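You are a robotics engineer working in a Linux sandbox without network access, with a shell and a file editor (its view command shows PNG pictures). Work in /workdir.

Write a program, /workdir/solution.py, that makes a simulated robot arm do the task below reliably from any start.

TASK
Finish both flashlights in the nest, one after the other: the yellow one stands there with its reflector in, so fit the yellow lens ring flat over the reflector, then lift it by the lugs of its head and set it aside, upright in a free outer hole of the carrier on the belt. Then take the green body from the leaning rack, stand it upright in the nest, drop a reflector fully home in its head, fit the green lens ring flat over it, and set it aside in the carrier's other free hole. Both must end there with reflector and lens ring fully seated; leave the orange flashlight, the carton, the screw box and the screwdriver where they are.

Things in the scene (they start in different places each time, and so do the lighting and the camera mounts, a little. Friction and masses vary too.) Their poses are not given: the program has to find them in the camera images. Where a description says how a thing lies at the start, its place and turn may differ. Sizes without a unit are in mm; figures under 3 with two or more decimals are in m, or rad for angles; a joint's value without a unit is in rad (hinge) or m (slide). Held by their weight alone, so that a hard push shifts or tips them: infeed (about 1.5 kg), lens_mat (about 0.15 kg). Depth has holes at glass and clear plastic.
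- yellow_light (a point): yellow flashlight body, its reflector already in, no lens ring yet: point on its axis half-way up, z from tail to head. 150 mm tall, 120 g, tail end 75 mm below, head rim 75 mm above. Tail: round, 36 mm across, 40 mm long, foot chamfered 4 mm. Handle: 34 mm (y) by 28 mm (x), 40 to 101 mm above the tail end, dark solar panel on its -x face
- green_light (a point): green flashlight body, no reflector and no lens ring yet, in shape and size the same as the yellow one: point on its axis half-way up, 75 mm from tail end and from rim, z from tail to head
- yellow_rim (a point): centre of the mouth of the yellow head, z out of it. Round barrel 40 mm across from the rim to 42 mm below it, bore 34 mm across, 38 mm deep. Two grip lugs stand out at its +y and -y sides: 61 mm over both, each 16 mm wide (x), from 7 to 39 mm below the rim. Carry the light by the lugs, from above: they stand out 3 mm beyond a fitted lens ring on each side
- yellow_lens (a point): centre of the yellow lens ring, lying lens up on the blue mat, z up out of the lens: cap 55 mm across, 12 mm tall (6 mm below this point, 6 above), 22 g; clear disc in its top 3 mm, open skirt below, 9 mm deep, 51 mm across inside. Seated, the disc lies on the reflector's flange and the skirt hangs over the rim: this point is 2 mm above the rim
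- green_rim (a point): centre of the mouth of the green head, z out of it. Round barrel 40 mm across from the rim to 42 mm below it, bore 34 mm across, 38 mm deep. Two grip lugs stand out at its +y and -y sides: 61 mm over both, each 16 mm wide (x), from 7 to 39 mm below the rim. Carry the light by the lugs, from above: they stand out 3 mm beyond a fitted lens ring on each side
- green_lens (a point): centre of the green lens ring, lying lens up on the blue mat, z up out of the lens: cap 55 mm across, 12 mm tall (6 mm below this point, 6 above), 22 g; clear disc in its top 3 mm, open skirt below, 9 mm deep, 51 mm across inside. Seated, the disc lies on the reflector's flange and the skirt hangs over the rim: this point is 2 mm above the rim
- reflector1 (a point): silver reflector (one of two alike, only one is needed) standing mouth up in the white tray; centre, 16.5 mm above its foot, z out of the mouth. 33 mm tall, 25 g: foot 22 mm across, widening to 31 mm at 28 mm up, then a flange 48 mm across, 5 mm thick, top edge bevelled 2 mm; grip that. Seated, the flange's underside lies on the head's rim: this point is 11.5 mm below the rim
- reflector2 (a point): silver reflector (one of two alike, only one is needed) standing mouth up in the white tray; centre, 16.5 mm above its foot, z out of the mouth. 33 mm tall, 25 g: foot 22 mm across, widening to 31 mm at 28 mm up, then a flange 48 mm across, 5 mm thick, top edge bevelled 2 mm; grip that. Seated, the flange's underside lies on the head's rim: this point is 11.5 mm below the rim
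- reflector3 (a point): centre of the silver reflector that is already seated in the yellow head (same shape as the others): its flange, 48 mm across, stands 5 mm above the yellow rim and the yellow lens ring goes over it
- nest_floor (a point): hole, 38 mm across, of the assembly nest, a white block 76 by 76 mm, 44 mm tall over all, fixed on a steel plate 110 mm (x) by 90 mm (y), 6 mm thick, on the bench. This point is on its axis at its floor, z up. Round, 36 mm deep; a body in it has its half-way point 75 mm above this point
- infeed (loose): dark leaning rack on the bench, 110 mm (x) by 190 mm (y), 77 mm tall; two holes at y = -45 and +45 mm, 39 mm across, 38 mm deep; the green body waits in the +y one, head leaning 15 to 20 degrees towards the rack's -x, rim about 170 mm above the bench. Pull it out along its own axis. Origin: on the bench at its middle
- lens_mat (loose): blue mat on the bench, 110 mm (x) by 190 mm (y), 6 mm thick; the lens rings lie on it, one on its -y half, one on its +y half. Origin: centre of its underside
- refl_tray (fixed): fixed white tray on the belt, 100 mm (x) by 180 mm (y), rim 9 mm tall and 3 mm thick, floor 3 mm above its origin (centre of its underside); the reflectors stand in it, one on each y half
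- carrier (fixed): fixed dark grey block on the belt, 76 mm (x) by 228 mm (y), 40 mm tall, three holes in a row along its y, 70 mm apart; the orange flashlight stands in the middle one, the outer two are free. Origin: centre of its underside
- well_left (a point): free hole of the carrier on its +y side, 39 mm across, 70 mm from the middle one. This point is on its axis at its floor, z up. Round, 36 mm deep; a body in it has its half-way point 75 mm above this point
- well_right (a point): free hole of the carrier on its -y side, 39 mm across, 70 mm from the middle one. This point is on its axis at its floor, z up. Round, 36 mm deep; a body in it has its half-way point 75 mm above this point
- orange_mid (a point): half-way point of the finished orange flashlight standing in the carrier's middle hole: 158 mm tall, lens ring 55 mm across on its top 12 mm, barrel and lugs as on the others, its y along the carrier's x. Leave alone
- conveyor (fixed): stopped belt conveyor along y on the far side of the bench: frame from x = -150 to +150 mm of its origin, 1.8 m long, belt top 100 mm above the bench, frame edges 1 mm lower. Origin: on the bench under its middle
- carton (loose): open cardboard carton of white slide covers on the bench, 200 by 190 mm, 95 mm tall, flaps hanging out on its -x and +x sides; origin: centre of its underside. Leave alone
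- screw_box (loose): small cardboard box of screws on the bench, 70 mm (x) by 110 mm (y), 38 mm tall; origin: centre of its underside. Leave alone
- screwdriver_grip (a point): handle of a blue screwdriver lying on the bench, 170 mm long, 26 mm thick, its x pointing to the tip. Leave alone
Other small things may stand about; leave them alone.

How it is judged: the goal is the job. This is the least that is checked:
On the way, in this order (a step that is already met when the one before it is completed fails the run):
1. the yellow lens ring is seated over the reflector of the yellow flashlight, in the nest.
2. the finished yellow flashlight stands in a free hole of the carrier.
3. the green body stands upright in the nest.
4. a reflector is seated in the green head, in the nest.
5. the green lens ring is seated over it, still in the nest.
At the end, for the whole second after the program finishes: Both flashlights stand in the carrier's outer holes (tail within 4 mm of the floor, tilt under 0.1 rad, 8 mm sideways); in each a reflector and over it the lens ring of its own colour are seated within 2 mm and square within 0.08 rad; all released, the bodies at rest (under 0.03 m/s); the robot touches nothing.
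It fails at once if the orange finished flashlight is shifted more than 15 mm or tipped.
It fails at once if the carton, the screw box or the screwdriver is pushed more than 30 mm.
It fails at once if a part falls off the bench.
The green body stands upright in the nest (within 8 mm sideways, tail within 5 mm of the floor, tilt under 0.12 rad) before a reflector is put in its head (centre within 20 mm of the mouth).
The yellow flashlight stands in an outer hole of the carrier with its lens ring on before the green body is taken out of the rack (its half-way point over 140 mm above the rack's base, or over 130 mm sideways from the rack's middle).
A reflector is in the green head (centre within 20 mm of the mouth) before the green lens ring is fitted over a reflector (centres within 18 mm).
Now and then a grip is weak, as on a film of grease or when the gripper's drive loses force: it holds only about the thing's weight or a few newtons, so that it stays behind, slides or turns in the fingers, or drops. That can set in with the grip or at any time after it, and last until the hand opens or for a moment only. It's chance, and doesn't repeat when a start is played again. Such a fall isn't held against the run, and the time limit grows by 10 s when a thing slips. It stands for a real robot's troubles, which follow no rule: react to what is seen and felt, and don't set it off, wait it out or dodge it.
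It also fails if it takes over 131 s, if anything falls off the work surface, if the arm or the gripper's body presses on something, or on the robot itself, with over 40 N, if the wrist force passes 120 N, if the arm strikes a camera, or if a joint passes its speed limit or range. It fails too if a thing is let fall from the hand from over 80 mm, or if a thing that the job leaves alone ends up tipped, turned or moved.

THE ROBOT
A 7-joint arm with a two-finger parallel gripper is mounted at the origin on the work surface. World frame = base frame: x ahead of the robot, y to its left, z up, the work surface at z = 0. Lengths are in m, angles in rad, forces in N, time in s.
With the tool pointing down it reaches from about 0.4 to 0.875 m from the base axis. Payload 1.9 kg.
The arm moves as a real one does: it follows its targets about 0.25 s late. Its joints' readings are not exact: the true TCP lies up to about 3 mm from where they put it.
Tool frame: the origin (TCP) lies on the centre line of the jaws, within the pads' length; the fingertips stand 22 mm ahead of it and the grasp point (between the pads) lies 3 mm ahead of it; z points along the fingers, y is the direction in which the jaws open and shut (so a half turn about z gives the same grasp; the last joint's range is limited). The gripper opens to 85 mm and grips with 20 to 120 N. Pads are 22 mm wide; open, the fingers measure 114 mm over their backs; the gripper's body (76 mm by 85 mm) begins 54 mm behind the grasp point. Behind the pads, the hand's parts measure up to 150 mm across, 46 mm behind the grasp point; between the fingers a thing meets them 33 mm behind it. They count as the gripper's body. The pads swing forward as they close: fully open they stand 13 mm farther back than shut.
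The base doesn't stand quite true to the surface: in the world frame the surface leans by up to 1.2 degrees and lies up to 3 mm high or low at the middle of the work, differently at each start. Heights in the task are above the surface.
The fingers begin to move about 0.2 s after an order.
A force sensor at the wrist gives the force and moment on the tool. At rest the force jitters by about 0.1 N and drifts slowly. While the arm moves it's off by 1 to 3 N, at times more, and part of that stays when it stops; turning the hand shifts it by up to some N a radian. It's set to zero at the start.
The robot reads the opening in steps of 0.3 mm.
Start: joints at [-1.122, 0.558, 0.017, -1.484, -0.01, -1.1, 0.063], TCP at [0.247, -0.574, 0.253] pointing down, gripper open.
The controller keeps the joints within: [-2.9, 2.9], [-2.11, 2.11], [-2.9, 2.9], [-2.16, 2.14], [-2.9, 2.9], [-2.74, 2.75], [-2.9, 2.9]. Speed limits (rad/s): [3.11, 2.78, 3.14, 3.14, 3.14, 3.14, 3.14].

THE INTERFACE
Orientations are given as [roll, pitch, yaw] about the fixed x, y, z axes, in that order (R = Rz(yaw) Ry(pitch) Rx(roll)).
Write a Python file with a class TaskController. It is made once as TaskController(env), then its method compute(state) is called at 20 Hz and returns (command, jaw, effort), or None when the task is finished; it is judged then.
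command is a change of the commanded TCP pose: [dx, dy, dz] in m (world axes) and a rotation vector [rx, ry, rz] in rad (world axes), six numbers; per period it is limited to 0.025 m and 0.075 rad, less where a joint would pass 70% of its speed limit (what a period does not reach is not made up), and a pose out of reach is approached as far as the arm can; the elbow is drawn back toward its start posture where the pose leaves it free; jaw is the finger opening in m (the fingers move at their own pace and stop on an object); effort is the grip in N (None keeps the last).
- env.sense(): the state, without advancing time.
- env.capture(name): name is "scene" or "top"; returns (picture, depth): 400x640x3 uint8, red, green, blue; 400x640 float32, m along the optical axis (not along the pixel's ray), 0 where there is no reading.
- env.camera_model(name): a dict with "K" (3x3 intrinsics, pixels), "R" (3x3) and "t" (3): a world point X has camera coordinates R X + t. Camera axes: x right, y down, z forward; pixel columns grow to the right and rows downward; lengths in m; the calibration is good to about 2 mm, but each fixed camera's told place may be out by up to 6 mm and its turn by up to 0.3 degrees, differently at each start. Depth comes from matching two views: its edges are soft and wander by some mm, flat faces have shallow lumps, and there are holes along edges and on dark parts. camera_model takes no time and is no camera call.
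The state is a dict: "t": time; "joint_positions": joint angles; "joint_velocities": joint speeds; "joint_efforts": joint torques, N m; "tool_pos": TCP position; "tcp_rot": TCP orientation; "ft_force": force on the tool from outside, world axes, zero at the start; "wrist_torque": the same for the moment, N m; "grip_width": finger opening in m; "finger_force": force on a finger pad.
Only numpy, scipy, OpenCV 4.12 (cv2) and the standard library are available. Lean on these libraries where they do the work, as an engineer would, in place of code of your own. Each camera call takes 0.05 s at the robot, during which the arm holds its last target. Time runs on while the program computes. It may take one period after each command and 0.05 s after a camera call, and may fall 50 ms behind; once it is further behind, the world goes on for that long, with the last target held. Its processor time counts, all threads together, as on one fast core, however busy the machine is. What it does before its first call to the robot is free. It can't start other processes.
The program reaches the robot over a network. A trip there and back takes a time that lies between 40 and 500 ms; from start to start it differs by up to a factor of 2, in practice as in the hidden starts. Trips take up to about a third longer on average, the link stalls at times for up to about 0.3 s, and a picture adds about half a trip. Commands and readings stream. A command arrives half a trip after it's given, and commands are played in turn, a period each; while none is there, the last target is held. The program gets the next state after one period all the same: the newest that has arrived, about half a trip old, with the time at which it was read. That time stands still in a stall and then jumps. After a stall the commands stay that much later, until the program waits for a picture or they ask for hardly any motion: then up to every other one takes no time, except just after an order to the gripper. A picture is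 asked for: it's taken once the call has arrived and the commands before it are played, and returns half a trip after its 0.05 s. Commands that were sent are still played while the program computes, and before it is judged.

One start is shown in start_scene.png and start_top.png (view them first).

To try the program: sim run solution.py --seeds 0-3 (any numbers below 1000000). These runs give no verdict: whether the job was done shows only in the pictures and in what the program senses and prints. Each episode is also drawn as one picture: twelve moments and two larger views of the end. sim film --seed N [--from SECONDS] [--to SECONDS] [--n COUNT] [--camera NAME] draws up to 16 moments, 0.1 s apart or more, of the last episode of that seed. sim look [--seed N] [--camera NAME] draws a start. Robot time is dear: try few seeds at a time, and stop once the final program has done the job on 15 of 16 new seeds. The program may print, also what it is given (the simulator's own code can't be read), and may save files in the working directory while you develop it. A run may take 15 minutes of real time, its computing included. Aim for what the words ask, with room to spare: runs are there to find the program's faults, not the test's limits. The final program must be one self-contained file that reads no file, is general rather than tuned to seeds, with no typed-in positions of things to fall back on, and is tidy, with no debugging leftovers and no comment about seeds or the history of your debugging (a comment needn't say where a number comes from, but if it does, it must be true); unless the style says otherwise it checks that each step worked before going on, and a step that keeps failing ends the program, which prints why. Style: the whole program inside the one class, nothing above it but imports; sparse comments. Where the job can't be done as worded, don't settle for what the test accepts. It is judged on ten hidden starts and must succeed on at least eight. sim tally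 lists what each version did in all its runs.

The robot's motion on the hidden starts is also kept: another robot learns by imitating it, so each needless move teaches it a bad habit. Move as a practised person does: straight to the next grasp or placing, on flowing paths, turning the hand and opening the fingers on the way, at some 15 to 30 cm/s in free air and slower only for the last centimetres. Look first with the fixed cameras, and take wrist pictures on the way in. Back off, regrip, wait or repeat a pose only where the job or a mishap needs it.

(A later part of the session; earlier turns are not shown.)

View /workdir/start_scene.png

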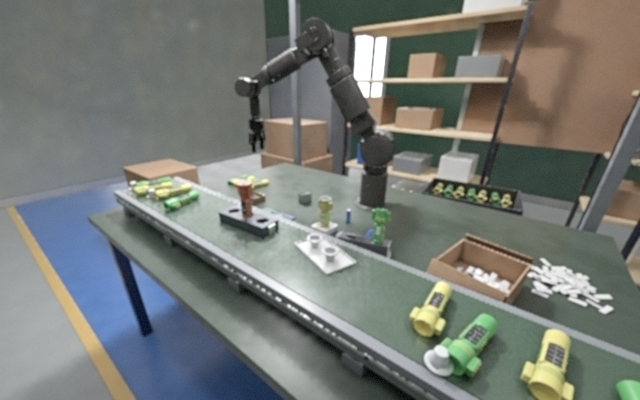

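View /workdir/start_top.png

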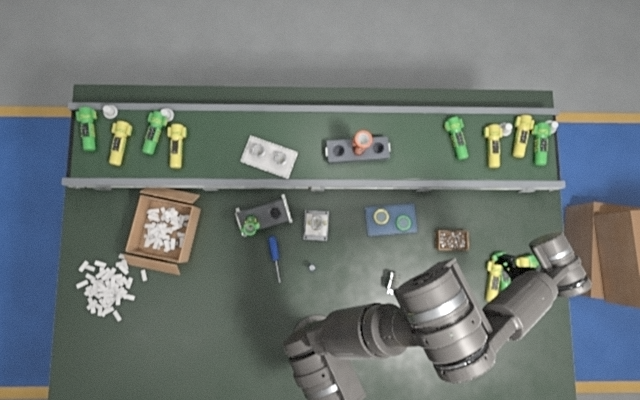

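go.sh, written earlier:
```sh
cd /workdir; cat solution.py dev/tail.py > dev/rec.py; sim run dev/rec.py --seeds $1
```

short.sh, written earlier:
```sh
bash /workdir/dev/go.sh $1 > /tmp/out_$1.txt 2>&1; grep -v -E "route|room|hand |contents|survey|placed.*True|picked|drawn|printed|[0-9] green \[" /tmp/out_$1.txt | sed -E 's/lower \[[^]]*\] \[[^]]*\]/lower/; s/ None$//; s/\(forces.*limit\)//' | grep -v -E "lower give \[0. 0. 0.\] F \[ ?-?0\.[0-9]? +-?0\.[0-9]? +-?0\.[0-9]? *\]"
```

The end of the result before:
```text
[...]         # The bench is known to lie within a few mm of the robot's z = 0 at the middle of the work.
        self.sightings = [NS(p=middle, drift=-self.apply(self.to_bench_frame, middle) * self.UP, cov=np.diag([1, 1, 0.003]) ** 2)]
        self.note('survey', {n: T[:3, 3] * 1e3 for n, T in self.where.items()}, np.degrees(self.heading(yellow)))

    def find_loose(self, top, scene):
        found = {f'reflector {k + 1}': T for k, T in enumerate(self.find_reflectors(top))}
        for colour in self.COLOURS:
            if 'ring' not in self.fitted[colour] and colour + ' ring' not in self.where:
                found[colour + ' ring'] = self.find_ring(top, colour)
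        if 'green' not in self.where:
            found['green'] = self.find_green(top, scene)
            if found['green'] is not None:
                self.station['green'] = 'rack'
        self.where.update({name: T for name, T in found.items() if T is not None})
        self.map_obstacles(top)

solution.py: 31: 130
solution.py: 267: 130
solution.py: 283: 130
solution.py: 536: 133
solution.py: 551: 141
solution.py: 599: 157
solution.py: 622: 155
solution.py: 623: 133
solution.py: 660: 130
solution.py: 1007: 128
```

```bash
cd /workdir && sed -n 1,520p solution.py
```

```bash
cd /workdir && sed -n 521,1100p solution.py
```

```bash
cd /workdir && cat dev/tail.py dev/go.sh dev/short.sh dev/inject.py dev/ed.py; sim tally
```

```text
import itertools
from collections import Counter
from types import SimpleNamespace as NS

import cv2
import numpy as np
from scipy import ndimage
from scipy.interpolate import BSpline
from scipy.spatial import ConvexHull
from scipy.spatial.transform import Rotation


class TaskController:
    """Poses are 4x4 matrices in the bench frame (z = 0 on the bench) unless they are the robot's own.
    A thing's origin is the middle of its foot."""

    class Mishap(Exception):
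        """A step did not work; a fresh look may show how to go on."""

    class DeadEnd(Exception):
        """The job cannot be finished."""

    DT = 0.05
    SPEED, ACCEL, SPIN, CREEP = 0.28, 0.55, 1.25, 0.035
    BELT = 0.100
    SENSOR = 0.15  # the wrist sensor's distance behind the TCP
    COLOURS = ('yellow', 'green')
    UP = np.array([0.0, 0.0, 1.0])
    DOWN = np.diag([1.0, -1.0, -1.0, 1.0])
    DEPTH_OFFSET = (-0.125, -0.375)  # where depth is sampled within a colour pixel
    # width: the opening read when it is gripped. tcp: its height over the part's foot. sink: how far the part goes into its seat.
    # On a body the jaws stop short of the lens ring, so that a slip cannot strip it off.
    RING = NS(width=0.0543, tcp=0.0210, opening=0.069, shut=0.045, effort=25, sink=0.009, pull=0.016, entry=0.025)
    REFLECTOR = NS(width=0.0465, tcp=0.0435, opening=0.064, shut=0.038, effort=25, sink=0.028, pull=0.018, entry=0.025)
    BODY = NS(width=0.061, tcp=0.1350, opening=0.078, shut=0.0562, effort=35, sink=0.036, pull=0.044, entry=0.042)

    def __init__(self, env):
        self.env = env
        self.make_models()
        self.cams, self.sightings = {}, []
        self.where = {}  # poses of the bodies and of the loose parts
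        self.station = {}  # 'rack', 'nest', or the number of a carrier hole
        self.inspected, self.sides = {}, {-1}  # what the last inspection saw; the sides the arm stood on meanwhile
        self.fitted = {'yellow': {'reflector'}, 'green': set()}
        self.jaw, self.effort, self.exit = 0.085, 25, np.zeros(3)
        self.held = self.grip = self.cmd = self.state = None
        self.steps = self.job()

    def compute(self, state):
        self.state = state
        if self.cmd is None:
            self.cmd = self.reported()
        target = next(self.steps, None)
        if target is None:
            return None
        turn = Rotation.from_matrix(target[:3, :3] @ self.cmd[:3, :3].T).as_rotvec()
        command = np.r_[target[:3, 3] - self.cmd[:3, 3], turn]
        self.cmd = target
        return command, self.jaw, self.effort

    def note(self, *a):
        pass

    # ---------------------------------------------------------------- the job

    def job(self):
        failures = Counter()
        try:
            self.survey()
            while True:
                name, step = self.next_step()
                try:
                    yield from step
                    if name == 'finish':
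                        return
                except self.Mishap as why:
                    print(f'{name}: {why}')
                    failures[name] += 1
                    if failures[name] > 3:
                        raise self.DeadEnd(f'"{name}" keeps failing: {why}')
                    yield from self.inspect()
        except self.DeadEnd as why:
            print('Stopped:', why)

    def next_step(self):
        for colour in self.COLOURS:
            station, fitted = self.station.get(colour), self.fitted[colour]
            if station in (0, 1) and fitted == {'reflector', 'ring'}:
                continue
            if station != 'nest':
                return f'stand the {colour} body in the nest', self.stand_in_nest(colour)
            if 'reflector' not in fitted:
                return f'fit the {colour} reflector', self.fit_reflector(colour)
            if 'ring' not in fitted:
                return f'fit the {colour} lens ring', self.fit_ring(colour)
            return f'set the {colour} flashlight aside', self.set_aside(colour)
        return 'finish', self.finish()

    def stand_in_nest(self, colour):
        if 'nest' in self.station.values():
            raise self.DeadEnd(f'the {colour} flashlight is unfinished and the nest is taken')
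        middle = self.locate(colour) @ self.pose([0, 0, 0.129])
        # Where the arm cannot line up with a leaning body, the hand takes the lugs at an angle.
        hands = [middle @ self.pose(rot=Rotation.from_euler('y', a).as_matrix()) @ self.pose([0, 0, 0.006]) @ self.DOWN
                 for a in np.radians(np.arange(0, 25, 2))]
        yield from self.pick(colour, self.nearest(self.half_turns(next(filter(self.in_reach, hands), hands[-1]))))
        now, things = self.hand(), self.obstacles()
        hands = [T @ np.linalg.inv(self.grip) for T in self.all_turns(self.nest)]
        hand = min(hands, key=lambda T: self.turn_cost(now, T) + 2 * (not self.in_reach(T))
                   - 400 * min(self.clearance([T], 0.085, things, loaded=False), 0.015))
        yield from self.place(self.nest, hand, self.BODY.opening)
        self.station[colour] = 'nest'

    def fit_reflector(self, colour):
        names = [name for name in self.where if name.startswith('reflector')] or ['reflector']
        seat = self.where[colour] @ self.pose([0, 0, 0.122])
        yield from self.pick(*self.round_grasp(names, [self.hand()]))
        hands = self.all_turns(seat @ self.pose([0, 0, self.REFLECTOR.tcp]) @ self.DOWN)
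        yield from self.place(seat, self.nearest(hands), self.RING.opening)
        self.fitted[colour].add('reflector')

    def fit_ring(self, colour):
        seat = self.where[colour] @ self.pose([0, 0, 0.146])
        hands = self.half_turns(seat @ self.pose([0, 0, self.RING.tcp]) @ self.DOWN)
        yield from self.pick(*self.round_grasp([colour + ' ring'], hands))
        yield from self.place(seat, self.nearest(hands), self.BODY.opening)
        self.fitted[colour].add('ring')

    def set_aside(self, colour):
        hands = self.half_turns(self.where[colour] @ self.pose([0, 0, self.BODY.tcp]) @ self.DOWN)
        yield from self.pick(colour, self.nearest(hands))
        k = min({0, 1} - set(self.station.values()), key=lambda k: self.well_cost(self.wells[k]))
        hands = [T @ np.linalg.inv(self.grip) for T in self.half_turns(self.wells[k])]
        yield from self.place(self.wells[k], self.nearest(hands), self.BODY.opening)
        self.station[colour] = k

    def well_cost(self, well):
        """Fill the far hole first, unless a flashlight there would hide the nest from the scene camera."""
        sight, offset = (self.cams['scene'][1] - self.nest)[:2, 3], (well - self.nest)[:2, 3]
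        aside = abs(sight[0] * offset[1] - sight[1] * offset[0]) / np.linalg.norm(sight)
        return -np.linalg.norm(offset) - 10 * min(aside, 0.06)

    def finish(self):
        if self.exit.any():
            yield from self.follow(self.shifted(self.cmd, 0.08 * self.UP), 0.18)
            self.exit = np.zeros(3)
            yield from self.rest(6)
            self.verify(self.look('scene'))
        print('Both flashlights stand finished in the carrier.')

    def locate(self, name):
        if name not in self.where:
            trouble = self.DeadEnd if len(self.sides) == 2 else self.Mishap
            raise trouble(f'"{name}" is not in sight in a pose that can be gripped')
        return self.where[name]

    def inspect(self):
        """Swing the arm out of the top camera's way and find out how everything stands."""
        now = self.hand()
        side = max((-1, 1), key=lambda s: (s not in self.sides, s * now[1, 3]))
        self.sides.add(side)
        bearing = 1.05 * side
        yaw = self.heading(now) + bearing - np.arctan2(now[1, 3], now[0, 3])
        park = self.pose([0.56 * np.cos(bearing), 0.56 * np.sin(bearing), 0.28], yaw) @ self.DOWN
        self.held = None
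        self.exit = self.exit + 0.02 * self.UP
        yield from self.travel(self.nearest(self.half_turns(park)), np.zeros(3), self.BODY.opening)
        yield from self.rest(6)
        top, scene = self.look('top'), self.look('scene')
        self.where, self.station = {}, {}
        for station, T in [('nest', self.nest), *enumerate(self.wells)]:
            head = self.within(top, T[2, 3] + 0.125, T[2, 3] + 0.18, T[:, 3], 0.036)
            if head.sum() > 40:
                colour = max(self.COLOURS, key=lambda c: np.percentile(top.maps[c][head], 90))
                self.where[colour] = self.turn_lugs(top, T, colour)
                self.station[colour], self.fitted[colour] = station, self.contents(top, T, colour)
                if 'ring' in self.fitted[colour]:
                    self.check_ring(top, scene, colour)
        self.inspected = {c: (station, set(self.fitted[c])) for c, station in self.station.items()}
        self.find_loose(top, scene)
        self.note('inspect', self.station, self.fitted, {n: T[:3, 3] * 1e3 for n, T in self.where.items()})

    # ---------------------------------------------------------------- picking and placing

    def kind(self, name):
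        return self.RING if 'ring' in name else self.REFLECTOR if 'reflector' in name else self.BODY

    def half_turns(self, T):
        return [T, T @ self.pose(yaw=np.pi)]

    def all_turns(self, T):
        return [T @ self.pose(yaw=a) for a in np.radians(np.arange(0, 360, 10))]

    def turn_cost(self, start, hand):
        last_joint = np.angle(np.exp(1j * (np.arctan2(hand[1, 3], hand[0, 3]) - self.heading(hand))))
        was = np.angle(np.exp(1j * (np.arctan2(start[1, 3], start[0, 3]) - self.heading(start))))
        turn = abs(np.angle(np.exp(1j * (self.heading(hand) - self.heading(start)))))
        return turn + 20 * (abs(last_joint) > 2.45 or abs(last_joint - was) > 2.9)

    def nearest(self, hands):
        now = self.hand()
        return min(hands, key=lambda T: self.turn_cost(now, T))

    @staticmethod
    def in_reach(hand):
        wrist = hand[:3, 3] - 0.3 * hand[:3, 2]
        return np.linalg.norm(wrist - [0, 0, 0.3]) > 0.44

    def round_grasp(self, names, then):
        """The part and the turn of the hand that leave the fingers room and need the least turning."""
        now, options = self.hand(), []
        for name in names:
            kind, T = self.kind(name), self.locate(name)
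            things = self.obstacles(name)
            things = things[things[:, 2] > T[2, 3] + 0.008]
            for hand in self.all_turns(T @ self.pose([0, 0, kind.tcp]) @ self.DOWN):
                room = self.clearance([hand], kind.opening, things, tips=0.05)
                cost = self.turn_cost(now, hand) + min(self.turn_cost(hand, later) for later in then)
                cost += 3 * np.linalg.norm((hand - self.nest)[:2, 3]) - 400 * min(room, 0.012)
                options.append((cost, name, hand, room))
        self.note('room', min(options, key=lambda o: o[0])[3] * 1e3)
        return min(options, key=lambda o: o[0])[1:3]

    def pick(self, name, hand):
        kind, thing = self.kind(name), self.where[name]
        back = -hand[:3, 2]
        self.effort, self.sides = kind.effort, set()
        if np.linalg.norm((self.hand() - hand)[:3, 3]) < 0.04:
            yield from self.follow(self.to_robot(hand), 0.08)
        elif len(self.sightings) < 2:
            yield from self.travel(self.shifted(hand, kind.entry * back), 0.01 * back, kind.opening)
            yield from self.settle()
            self.sight_hand(self.look('scene'))
            yield from self.follow(self.to_robot(hand), 0.06)
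        else:
            yield from self.travel(hand, kind.entry * back, kind.opening)
        self.exit = kind.entry * back
        yield from self.rest(4)
        try:
            yield from self.close_on(name)
        except self.Mishap:
            self.jaw = kind.opening
            yield from self.rest(8)
            raise
        self.note('picked', name, self.state['grip_width'] * 1e3, self.state['finger_force'])
        # The jaws centre the part, and their closing swing pushes it a little way down.
        self.grip = np.linalg.inv(self.to_bench(self.reported())) @ self.shifted(thing, -0.001 * self.UP)
        self.grip[1, 3] -= self.apply(self.grip, [0, 0, min(kind.tcp, 0.129)])[1]
        self.held, self.width, self.exit = name, self.state['grip_width'], kind.pull * thing[:3, 2]
        del self.where[name]
        self.station.pop(name, None)
        self.inspected.pop(name, None)

    def close_on(self, name):
        kind = self.kind(name)
        for attempt in range(3):
            self.jaw = kind.shut
            yield from self.rest(7)
            if attempt == 0:
                yield self.shifted(self.cmd, 0.0006 * self.UP)  # takes up the pads' forward swing
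                view = self.look('scene')
                self.sight_hand(view)
                self.verify(view, but=name)
            yield from self.until(lambda: self.state['grip_width'] < kind.width + 0.004, 1.5)
            touched = self.state['t']
            yield from self.rest(1)
            yield from self.until(lambda: self.state['finger_force'] > 0.4 * kind.effort or self.state['t'] > touched + 0.12, 1.0)
            if abs(self.state['grip_width'] - kind.width) > 0.0035:
                raise self.Mishap(f'the {name} was not between the fingers')
            if self.state['finger_force'] > 0.4 * kind.effort:
                return
            print(f'The grip on the {name} feels weak: gripping again.')
            self.jaw = kind.opening
            yield from self.until(lambda: self.state['grip_width'] > kind.width + 0.004, 1.5)
        raise self.Mishap(f'the grip on the {name} stays weak')

    def place(self, seat, hand, opening):
        name, kind = self.held, self.kind(self.held)
        body, nudge = kind is self.BODY, np.zeros(3)
        hover = (kind.sink + 0.02) * self.UP
        # A body's tail is far from the grip and is looked at; small parts only until the hand has been seen here.
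        look = body or all(np.linalg.norm(s.p[:2] - seat[:2, 3]) > 0.06 for s in self.sightings[1:])
        yield from self.travel(self.shifted(self.seated(hand, seat), hover), 0.012 * self.UP, end_speed=0 if look else self.CREEP)
        for attempt in range(5 if body else 2):
            if attempt:
                print(f'The {name} met an edge: trying beside it.')
                yield from self.follow(self.to_robot(self.shifted(hand, hover + nudge)), 0.1)
            if look or attempt:
                yield from self.settle()
                view = self.look('scene')
                self.sight_hand(view)
                if body:
                    self.sight_load(view)
            hand = self.seated(hand, seat)
            home, way = yield from self.lower(self.to_robot(self.shifted(hand, nudge)), 0 if look or attempt else self.CREEP)
            if home:
                break
            nudge = nudge + 0.004 * way
        if body and not home:
            yield from self.follow(self.to_robot(self.shifted(hand, hover)), 0.1)
            raise self.DeadEnd(f'the {name} body will not go into its hole')
        if body:
            self.where[name] = self.pose(seat[:3, 3], self.heading(hand @ self.grip, 1) - np.pi / 2)
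        self.note('placed', name, home)
        self.held, self.jaw = None, opening
        self.exit = -hand[:3, 2] * (0.045 if body else 0.018)
        yield from self.rest(7)
        if not home:
            raise self.Mishap(f'the {name} did not feel fully home')

    def seated(self, hand, seat):
        """The hand pose nearest to this one that stands the held part square on the seat."""
        part = hand @ self.grip
        square = self.pose(seat[:3, 3], rot=self.turn_to(part[:3, 2], self.UP) @ part[:3, :3])
        return square @ np.linalg.inv(self.grip)

    def lower(self, home, speed):
        """Feed the part down, giving way to side forces. Returns whether it went home, and which way to try if not."""
        kind, start, up = self.kind(self.held), self.cmd, self.to_bench_frame[2, :3]
        body, sink = kind is self.BODY, kind.sink
        level = top = (start - home)[:3, 3] @ up
        turn = Rotation.from_matrix(start[:3, :3] @ home[:3, :3].T).as_rotvec()
        aside, give = (start - home)[:3, 3] - top * up, np.zeros(3)
        free, track, entered, snag = [], [], not body, None
        for _ in range(200):
            self.check_hold()
            offset = (self.reported() - home)[:3, 3]
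            reached, wrench = offset @ up, np.r_[self.state['ft_force'], self.state['wrist_torque']]
            if reached > sink + 0.006 or not free:
                free.append(wrench)
            wrench = wrench - np.median(free[-8:], axis=0)
            push = wrench[:3] @ up
            side = wrench[:3] - push * up
            track.append((self.state['t'], reached))
            still = all(abs(h - reached) < 0.0004 for t, h in track if t > track[-1][0] - 0.6)
            if push > 3 and reached > 0.0045 and snag is None:
                snag = wrench
            if push < 1.5:
                snag = None
            if push > 35 or (push > 6 and still) or (level <= 0 and reached < (0.003 if push > 2 else 0.0014)):
                break
            if np.linalg.norm(side) > 2.5 and body:
                wish = np.clip(offset - reached * up + 0.0002 * side, -0.004, 0.004)
                give = give + np.clip(wish - give, -0.0002, 0.0002)
            # The arm answers late: a body is not sent deep until its tail is felt to be through the mouth.
            entered |= reached < sink - 0.0068 and push < 10
            end = -0.0006 if entered else level if push > 12 else min(level, sink - 0.0102)
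            cap = 0.06 if entered and level < sink - 0.008 else 0.025 if level < sink + 0.004 else self.CREEP
            speed = min(cap, speed + 0.012, np.sqrt(0.3 * max(level - end, 0)))
            level = max(level - speed * self.DT, end)
            rest = self.ease(np.clip((level - sink - 0.004) / max(top - sink - 0.004, 1e-4), 0, 1))
            rot = Rotation.from_rotvec(rest * turn).as_matrix() @ home[:3, :3]
            yield self.pose(home[:3, 3] + level * up + rest * aside + give, rot=rot)
        self.note('lower', aside * 1e3, np.degrees(turn), 'give', give * 1e3, 'F', wrench[:3], 'at', offset * 1e3, snag)
        if (reached < sink - 0.014) if body else (reached < 0.0045 and snag is None):
            return True, None
        # The centre of pressure shows which side of the part is caught.
        force, moment = np.split(wrench if body or snag is None else snag, 2)
        hand = self.reported()
        lever = self.apply(hand @ self.grip, [0, 0, 0]) - self.apply(hand, [0, 0, -self.SENSOR])
        caught = np.cross(up, moment - np.cross(lever, force))
        self.note('caught', caught / max(force @ up, 1) * 1e3)
        return False, caught / (np.linalg.norm(caught) + 1e-9) * (1 if kind is self.RING else -1)

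    def check_hold(self):
        if self.held and self.state['grip_width'] < self.width - 0.003:
            raise self.Mishap(f'the {self.held} slipped out of the fingers')

    # ---------------------------------------------------------------- moving

    def reported(self):
        return self.pose(self.state['tool_pos'], rot=Rotation.from_euler('xyz', self.state['tcp_rot']).as_matrix())

    def hand(self):
        return self.to_bench(self.cmd)

    def rest(self, periods):
        for _ in range(periods):
            yield self.cmd

    def until(self, test, limit):
        for _ in range(int(limit / self.DT)):
            if test():
                return
            yield self.cmd

    def settle(self):
        yield from self.rest(6)
        yield from self.until(lambda: np.linalg.norm((self.reported() - self.cmd)[:3, 3]) < 0.004, 2.0)

    @staticmethod
    def ease(u):
        return u * u * (3 - 2 * u)

    def blend(self, start, goal, P, progress):
        turn = Rotation.from_matrix(goal[:3, :3] @ start[:3, :3].T).as_rotvec()
        poses = np.tile(np.eye(4), (len(P), 1, 1))
        poses[:, :3, 3] = P
        poses[:, :3, :3] = Rotation.from_rotvec(np.outer(progress, turn)).as_matrix() @ start[:3, :3]
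        return poses

    def follow(self, goal, speed):
        u = np.linspace(0, 1, 30)
        P = self.cmd[:3, 3] + np.outer(u, (goal - self.cmd)[:3, 3])
        yield from self.play(self.blend(self.cmd, goal, P, self.ease(u)), np.full(len(u), speed))

    def play(self, poses, caps, jaw=None, jaw_from=0, end_speed=0):
        """Run through the robot's poses within the limits of speed, acceleration and turning rate."""
        P, R = poses[:, :3, 3], Rotation.from_matrix(poses[:, :3, :3])
        steps, turns = np.diff(P, axis=0), (R[1:] * R[:-1].inv()).as_rotvec()
        ds = np.linalg.norm(steps, axis=1) + 1e-7
        bend = np.linalg.norm(np.diff(steps / ds[:, None], axis=0), axis=1) / ds[1:]
        v = np.minimum(caps, np.r_[0, np.sqrt(2 * self.ACCEL / (bend + 1e-6)), end_speed])
        v[1:] = np.minimum(v[1:], self.SPIN * ds / (np.linalg.norm(turns, axis=1) + 1e-9))
        for i in range(1, len(v)):
            v[i] = min(v[i], np.sqrt(v[i - 1] ** 2 + 2 * self.ACCEL * ds[i - 1]))
        for i in range(len(v) - 2, -1, -1):
            v[i] = min(v[i], np.sqrt(v[i + 1] ** 2 + 1.5 * self.ACCEL * ds[i]))
        t = np.r_[0, np.cumsum(2 * ds / (v[1:] + v[:-1]))]
        at = np.interp(np.arange(-1, t[-1] / self.DT + 2) * self.DT, t, np.arange(len(t)))
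        step = np.zeros(3)
        for x in ndimage.uniform_filter1d(at, 3, mode='nearest')[1:-3 if end_speed else None]:
            i = min(int(x), len(ds) - 1)
            try:
                self.check_hold()
            except self.Mishap:
                for share in (0.8, 0.6, 0.4, 0.2):
                    yield self.shifted(self.cmd, share * step)
                raise
            if jaw and i >= jaw_from:
                self.jaw = jaw
            p = P[i] + (x - i) * steps[i]
            step = p - self.cmd[:3, 3]
            yield self.pose(p, rot=(Rotation.from_rotvec((x - i) * turns[i]) * R[i]).as_matrix())

    def travel(self, goal, entry, jaw=None, end_speed=0):
        """Leave straight along self.exit, cross on an arc, and come in straight from goal + entry."""
        start, goal = self.cmd, self.to_robot(goal)
        arc = self.route(start, self.exit, goal, entry, max(jaw or 0, self.state['grip_width']))
        line = np.linspace(0, 1, 13)
        out = [self.shifted(start, s * self.exit) for s in line[:-1] if self.exit.any()]
        into = [self.shifted(goal, (1 - s) * entry) for s in line[1:] if entry.any()]
        caps = np.r_[np.full(len(out), 0.08 if self.held else 0.11), np.full(len(arc), self.SPEED),
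                     np.linspace(0.13, 0.05, len(into))]
        self.exit = np.zeros(3)
        yield from self.play(np.array(out + list(arc) + into), caps, jaw, len(out) + 10, end_speed)

    def route(self, start, leave, goal, entry, width):
        """The shortest of a family of arcs that keeps clear of everything."""
        start, goal = self.shifted(start, leave), self.shifted(goal, entry)
        a, b = start[:3, 3], goal[:3, 3]
        lead = [v / max(np.linalg.norm(v), 1e-9) for v in (leave, entry)]
        across = np.cross(b - a, self.UP) / max(np.hypot(*(b - a)[:2]), 0.05)
        bows = [(0.5, 0)] + [(along, s * bow) for along, bow in ((0.5, 0.05), (0.5, 0.11), (0.85, 0.07), (0.9, 0.12))
                             for s in (-1, 1)]
        shapes = []
        for rise_a, rise_b, rise, (along, bow) in itertools.product(
                (0.025, 0.06, 0.11, 0.17), (0.02, 0.06, 0.11, 0.17), (0, 0.04, 0.1), bows):
            p, q = a + rise_a * lead[0], b + rise_b * lead[1]
            mid = p + along * (q - p) + bow * across + rise * self.UP
            mid[:2] *= max(1, 0.41 / np.hypot(*mid[:2]))
            shapes.append([a, p, mid, q, b])
        basis = BSpline.design_matrix(np.linspace(0, 1, 91), [0, 0, 0, 1 / 3, 2 / 3, 1, 1, 1], 2).toarray()
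        curves = basis @ np.array(shapes)
        arcs = np.cumsum(np.linalg.norm(np.diff(curves, axis=1, prepend=curves[:, :1]), axis=2), axis=1)

        things = self.obstacles()
        things = things[np.linalg.norm(things[:, :2] - (a + b)[:2] / 2, axis=1) < np.linalg.norm(b - a) / 2 + 0.13]
        things = things[things[:, 2] > min(a[2], b[2]) - (self.kind(self.held).tcp if self.held else 0.022) - 0.03]
        frame = self.to_bench(start) @ np.linalg.inv(start)
        ends = [min(0, self.clearance([frame @ T], width, things) - 0.003) for T in (start, goal)]
        best, least, in_the_way = None, np.inf, []
        for k in np.argsort(arcs[:, -1]):
            arc = arcs[k]
            if arc[-1] >= least:
                break
            poses = self.blend(start, goal, curves[k], self.ease(np.clip((arc / arc[-1] - 0.03) / 0.9, 0, 1)))
            probe = np.searchsorted(arc, np.arange(0, arc[-1], 0.015))
            wanted = np.minimum(0.02, np.minimum(ends[0] + 0.4 * arc, ends[1] + 0.4 * (arc[-1] - arc))[probe])
            # What blocked earlier arcs is tried first, which rules most arcs out cheaply.
            for points in (things[in_the_way], things):
                gaps = self.gaps(frame @ poses[probe], width, points, wanted)
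                cost = arc[-1] - 20 * gaps.min(initial=0)
                if cost >= least:
                    break
            else:
                best, least = poses, cost
                self.spare = gaps.min(initial=1), arc[-1]
            if points is things and len(things):
                in_the_way.append(gaps.argmin())
        self.note('route', len(in_the_way), self.spare[0] * 1e3, self.spare[1])
        return best

    def obstacles(self, but=None):
        a = np.arange(12) * np.pi / 6
        disc = np.vstack([r * np.c_[np.cos(a), np.sin(a), 0 * a] for r in (0.5, 1)])
        points = [self.fixed]
        for name, T in self.where.items():
            if name != but:
                tops = ([(0.0275, 0.012)] if 'ring' in name else [(0.024, 0.033)] if 'reflector' in name
                        else [(0.018, 0.09), (0.03, 0.143), (0.0275, 0.157)])
                points += [self.apply(T, r * disc + z * self.UP) for r, z in tops]
        return np.vstack(points)

    def clearance(self, hands, width, things, **options):
        return self.gaps(hands, width, things, **options).min(initial=0.05)

    def gaps(self, hands, width, things, wanted=0.0, tips=0.018, loaded=True):
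        """Per point: the room, beyond that wanted, between a column under it and the hand with its load."""
        hands, loaded = np.array(hands), loaded and self.held
        drop = self.kind(self.held).tcp if loaded else 0.022
        offset = things - hands[:, None, :3, 3]
        i, j = np.nonzero((offset[..., 2] > -drop - 0.035) & (offset[..., 0] ** 2 + offset[..., 1] ** 2 < 0.12 ** 2))
        x, y, z = np.einsum('ni,nij->jn', offset[i, j], hands[i, :3, :3])
        x, y, half = abs(x), abs(y), width / 2
        room = np.full(len(x), 1.0)
        for dx, dy, tip in ((0.012, half + 0.015, tips), (0.019, half + 0.034, -0.02), (0.039, 0.043, -0.051)):
            room = np.minimum(room, np.max([x - dx, y - dy, z - tip], axis=0))
        if loaded:
            for radius, height in ((0.02, 0), (0.031, 0.108)) if drop > 0.1 else ((0.028, 0),):
```

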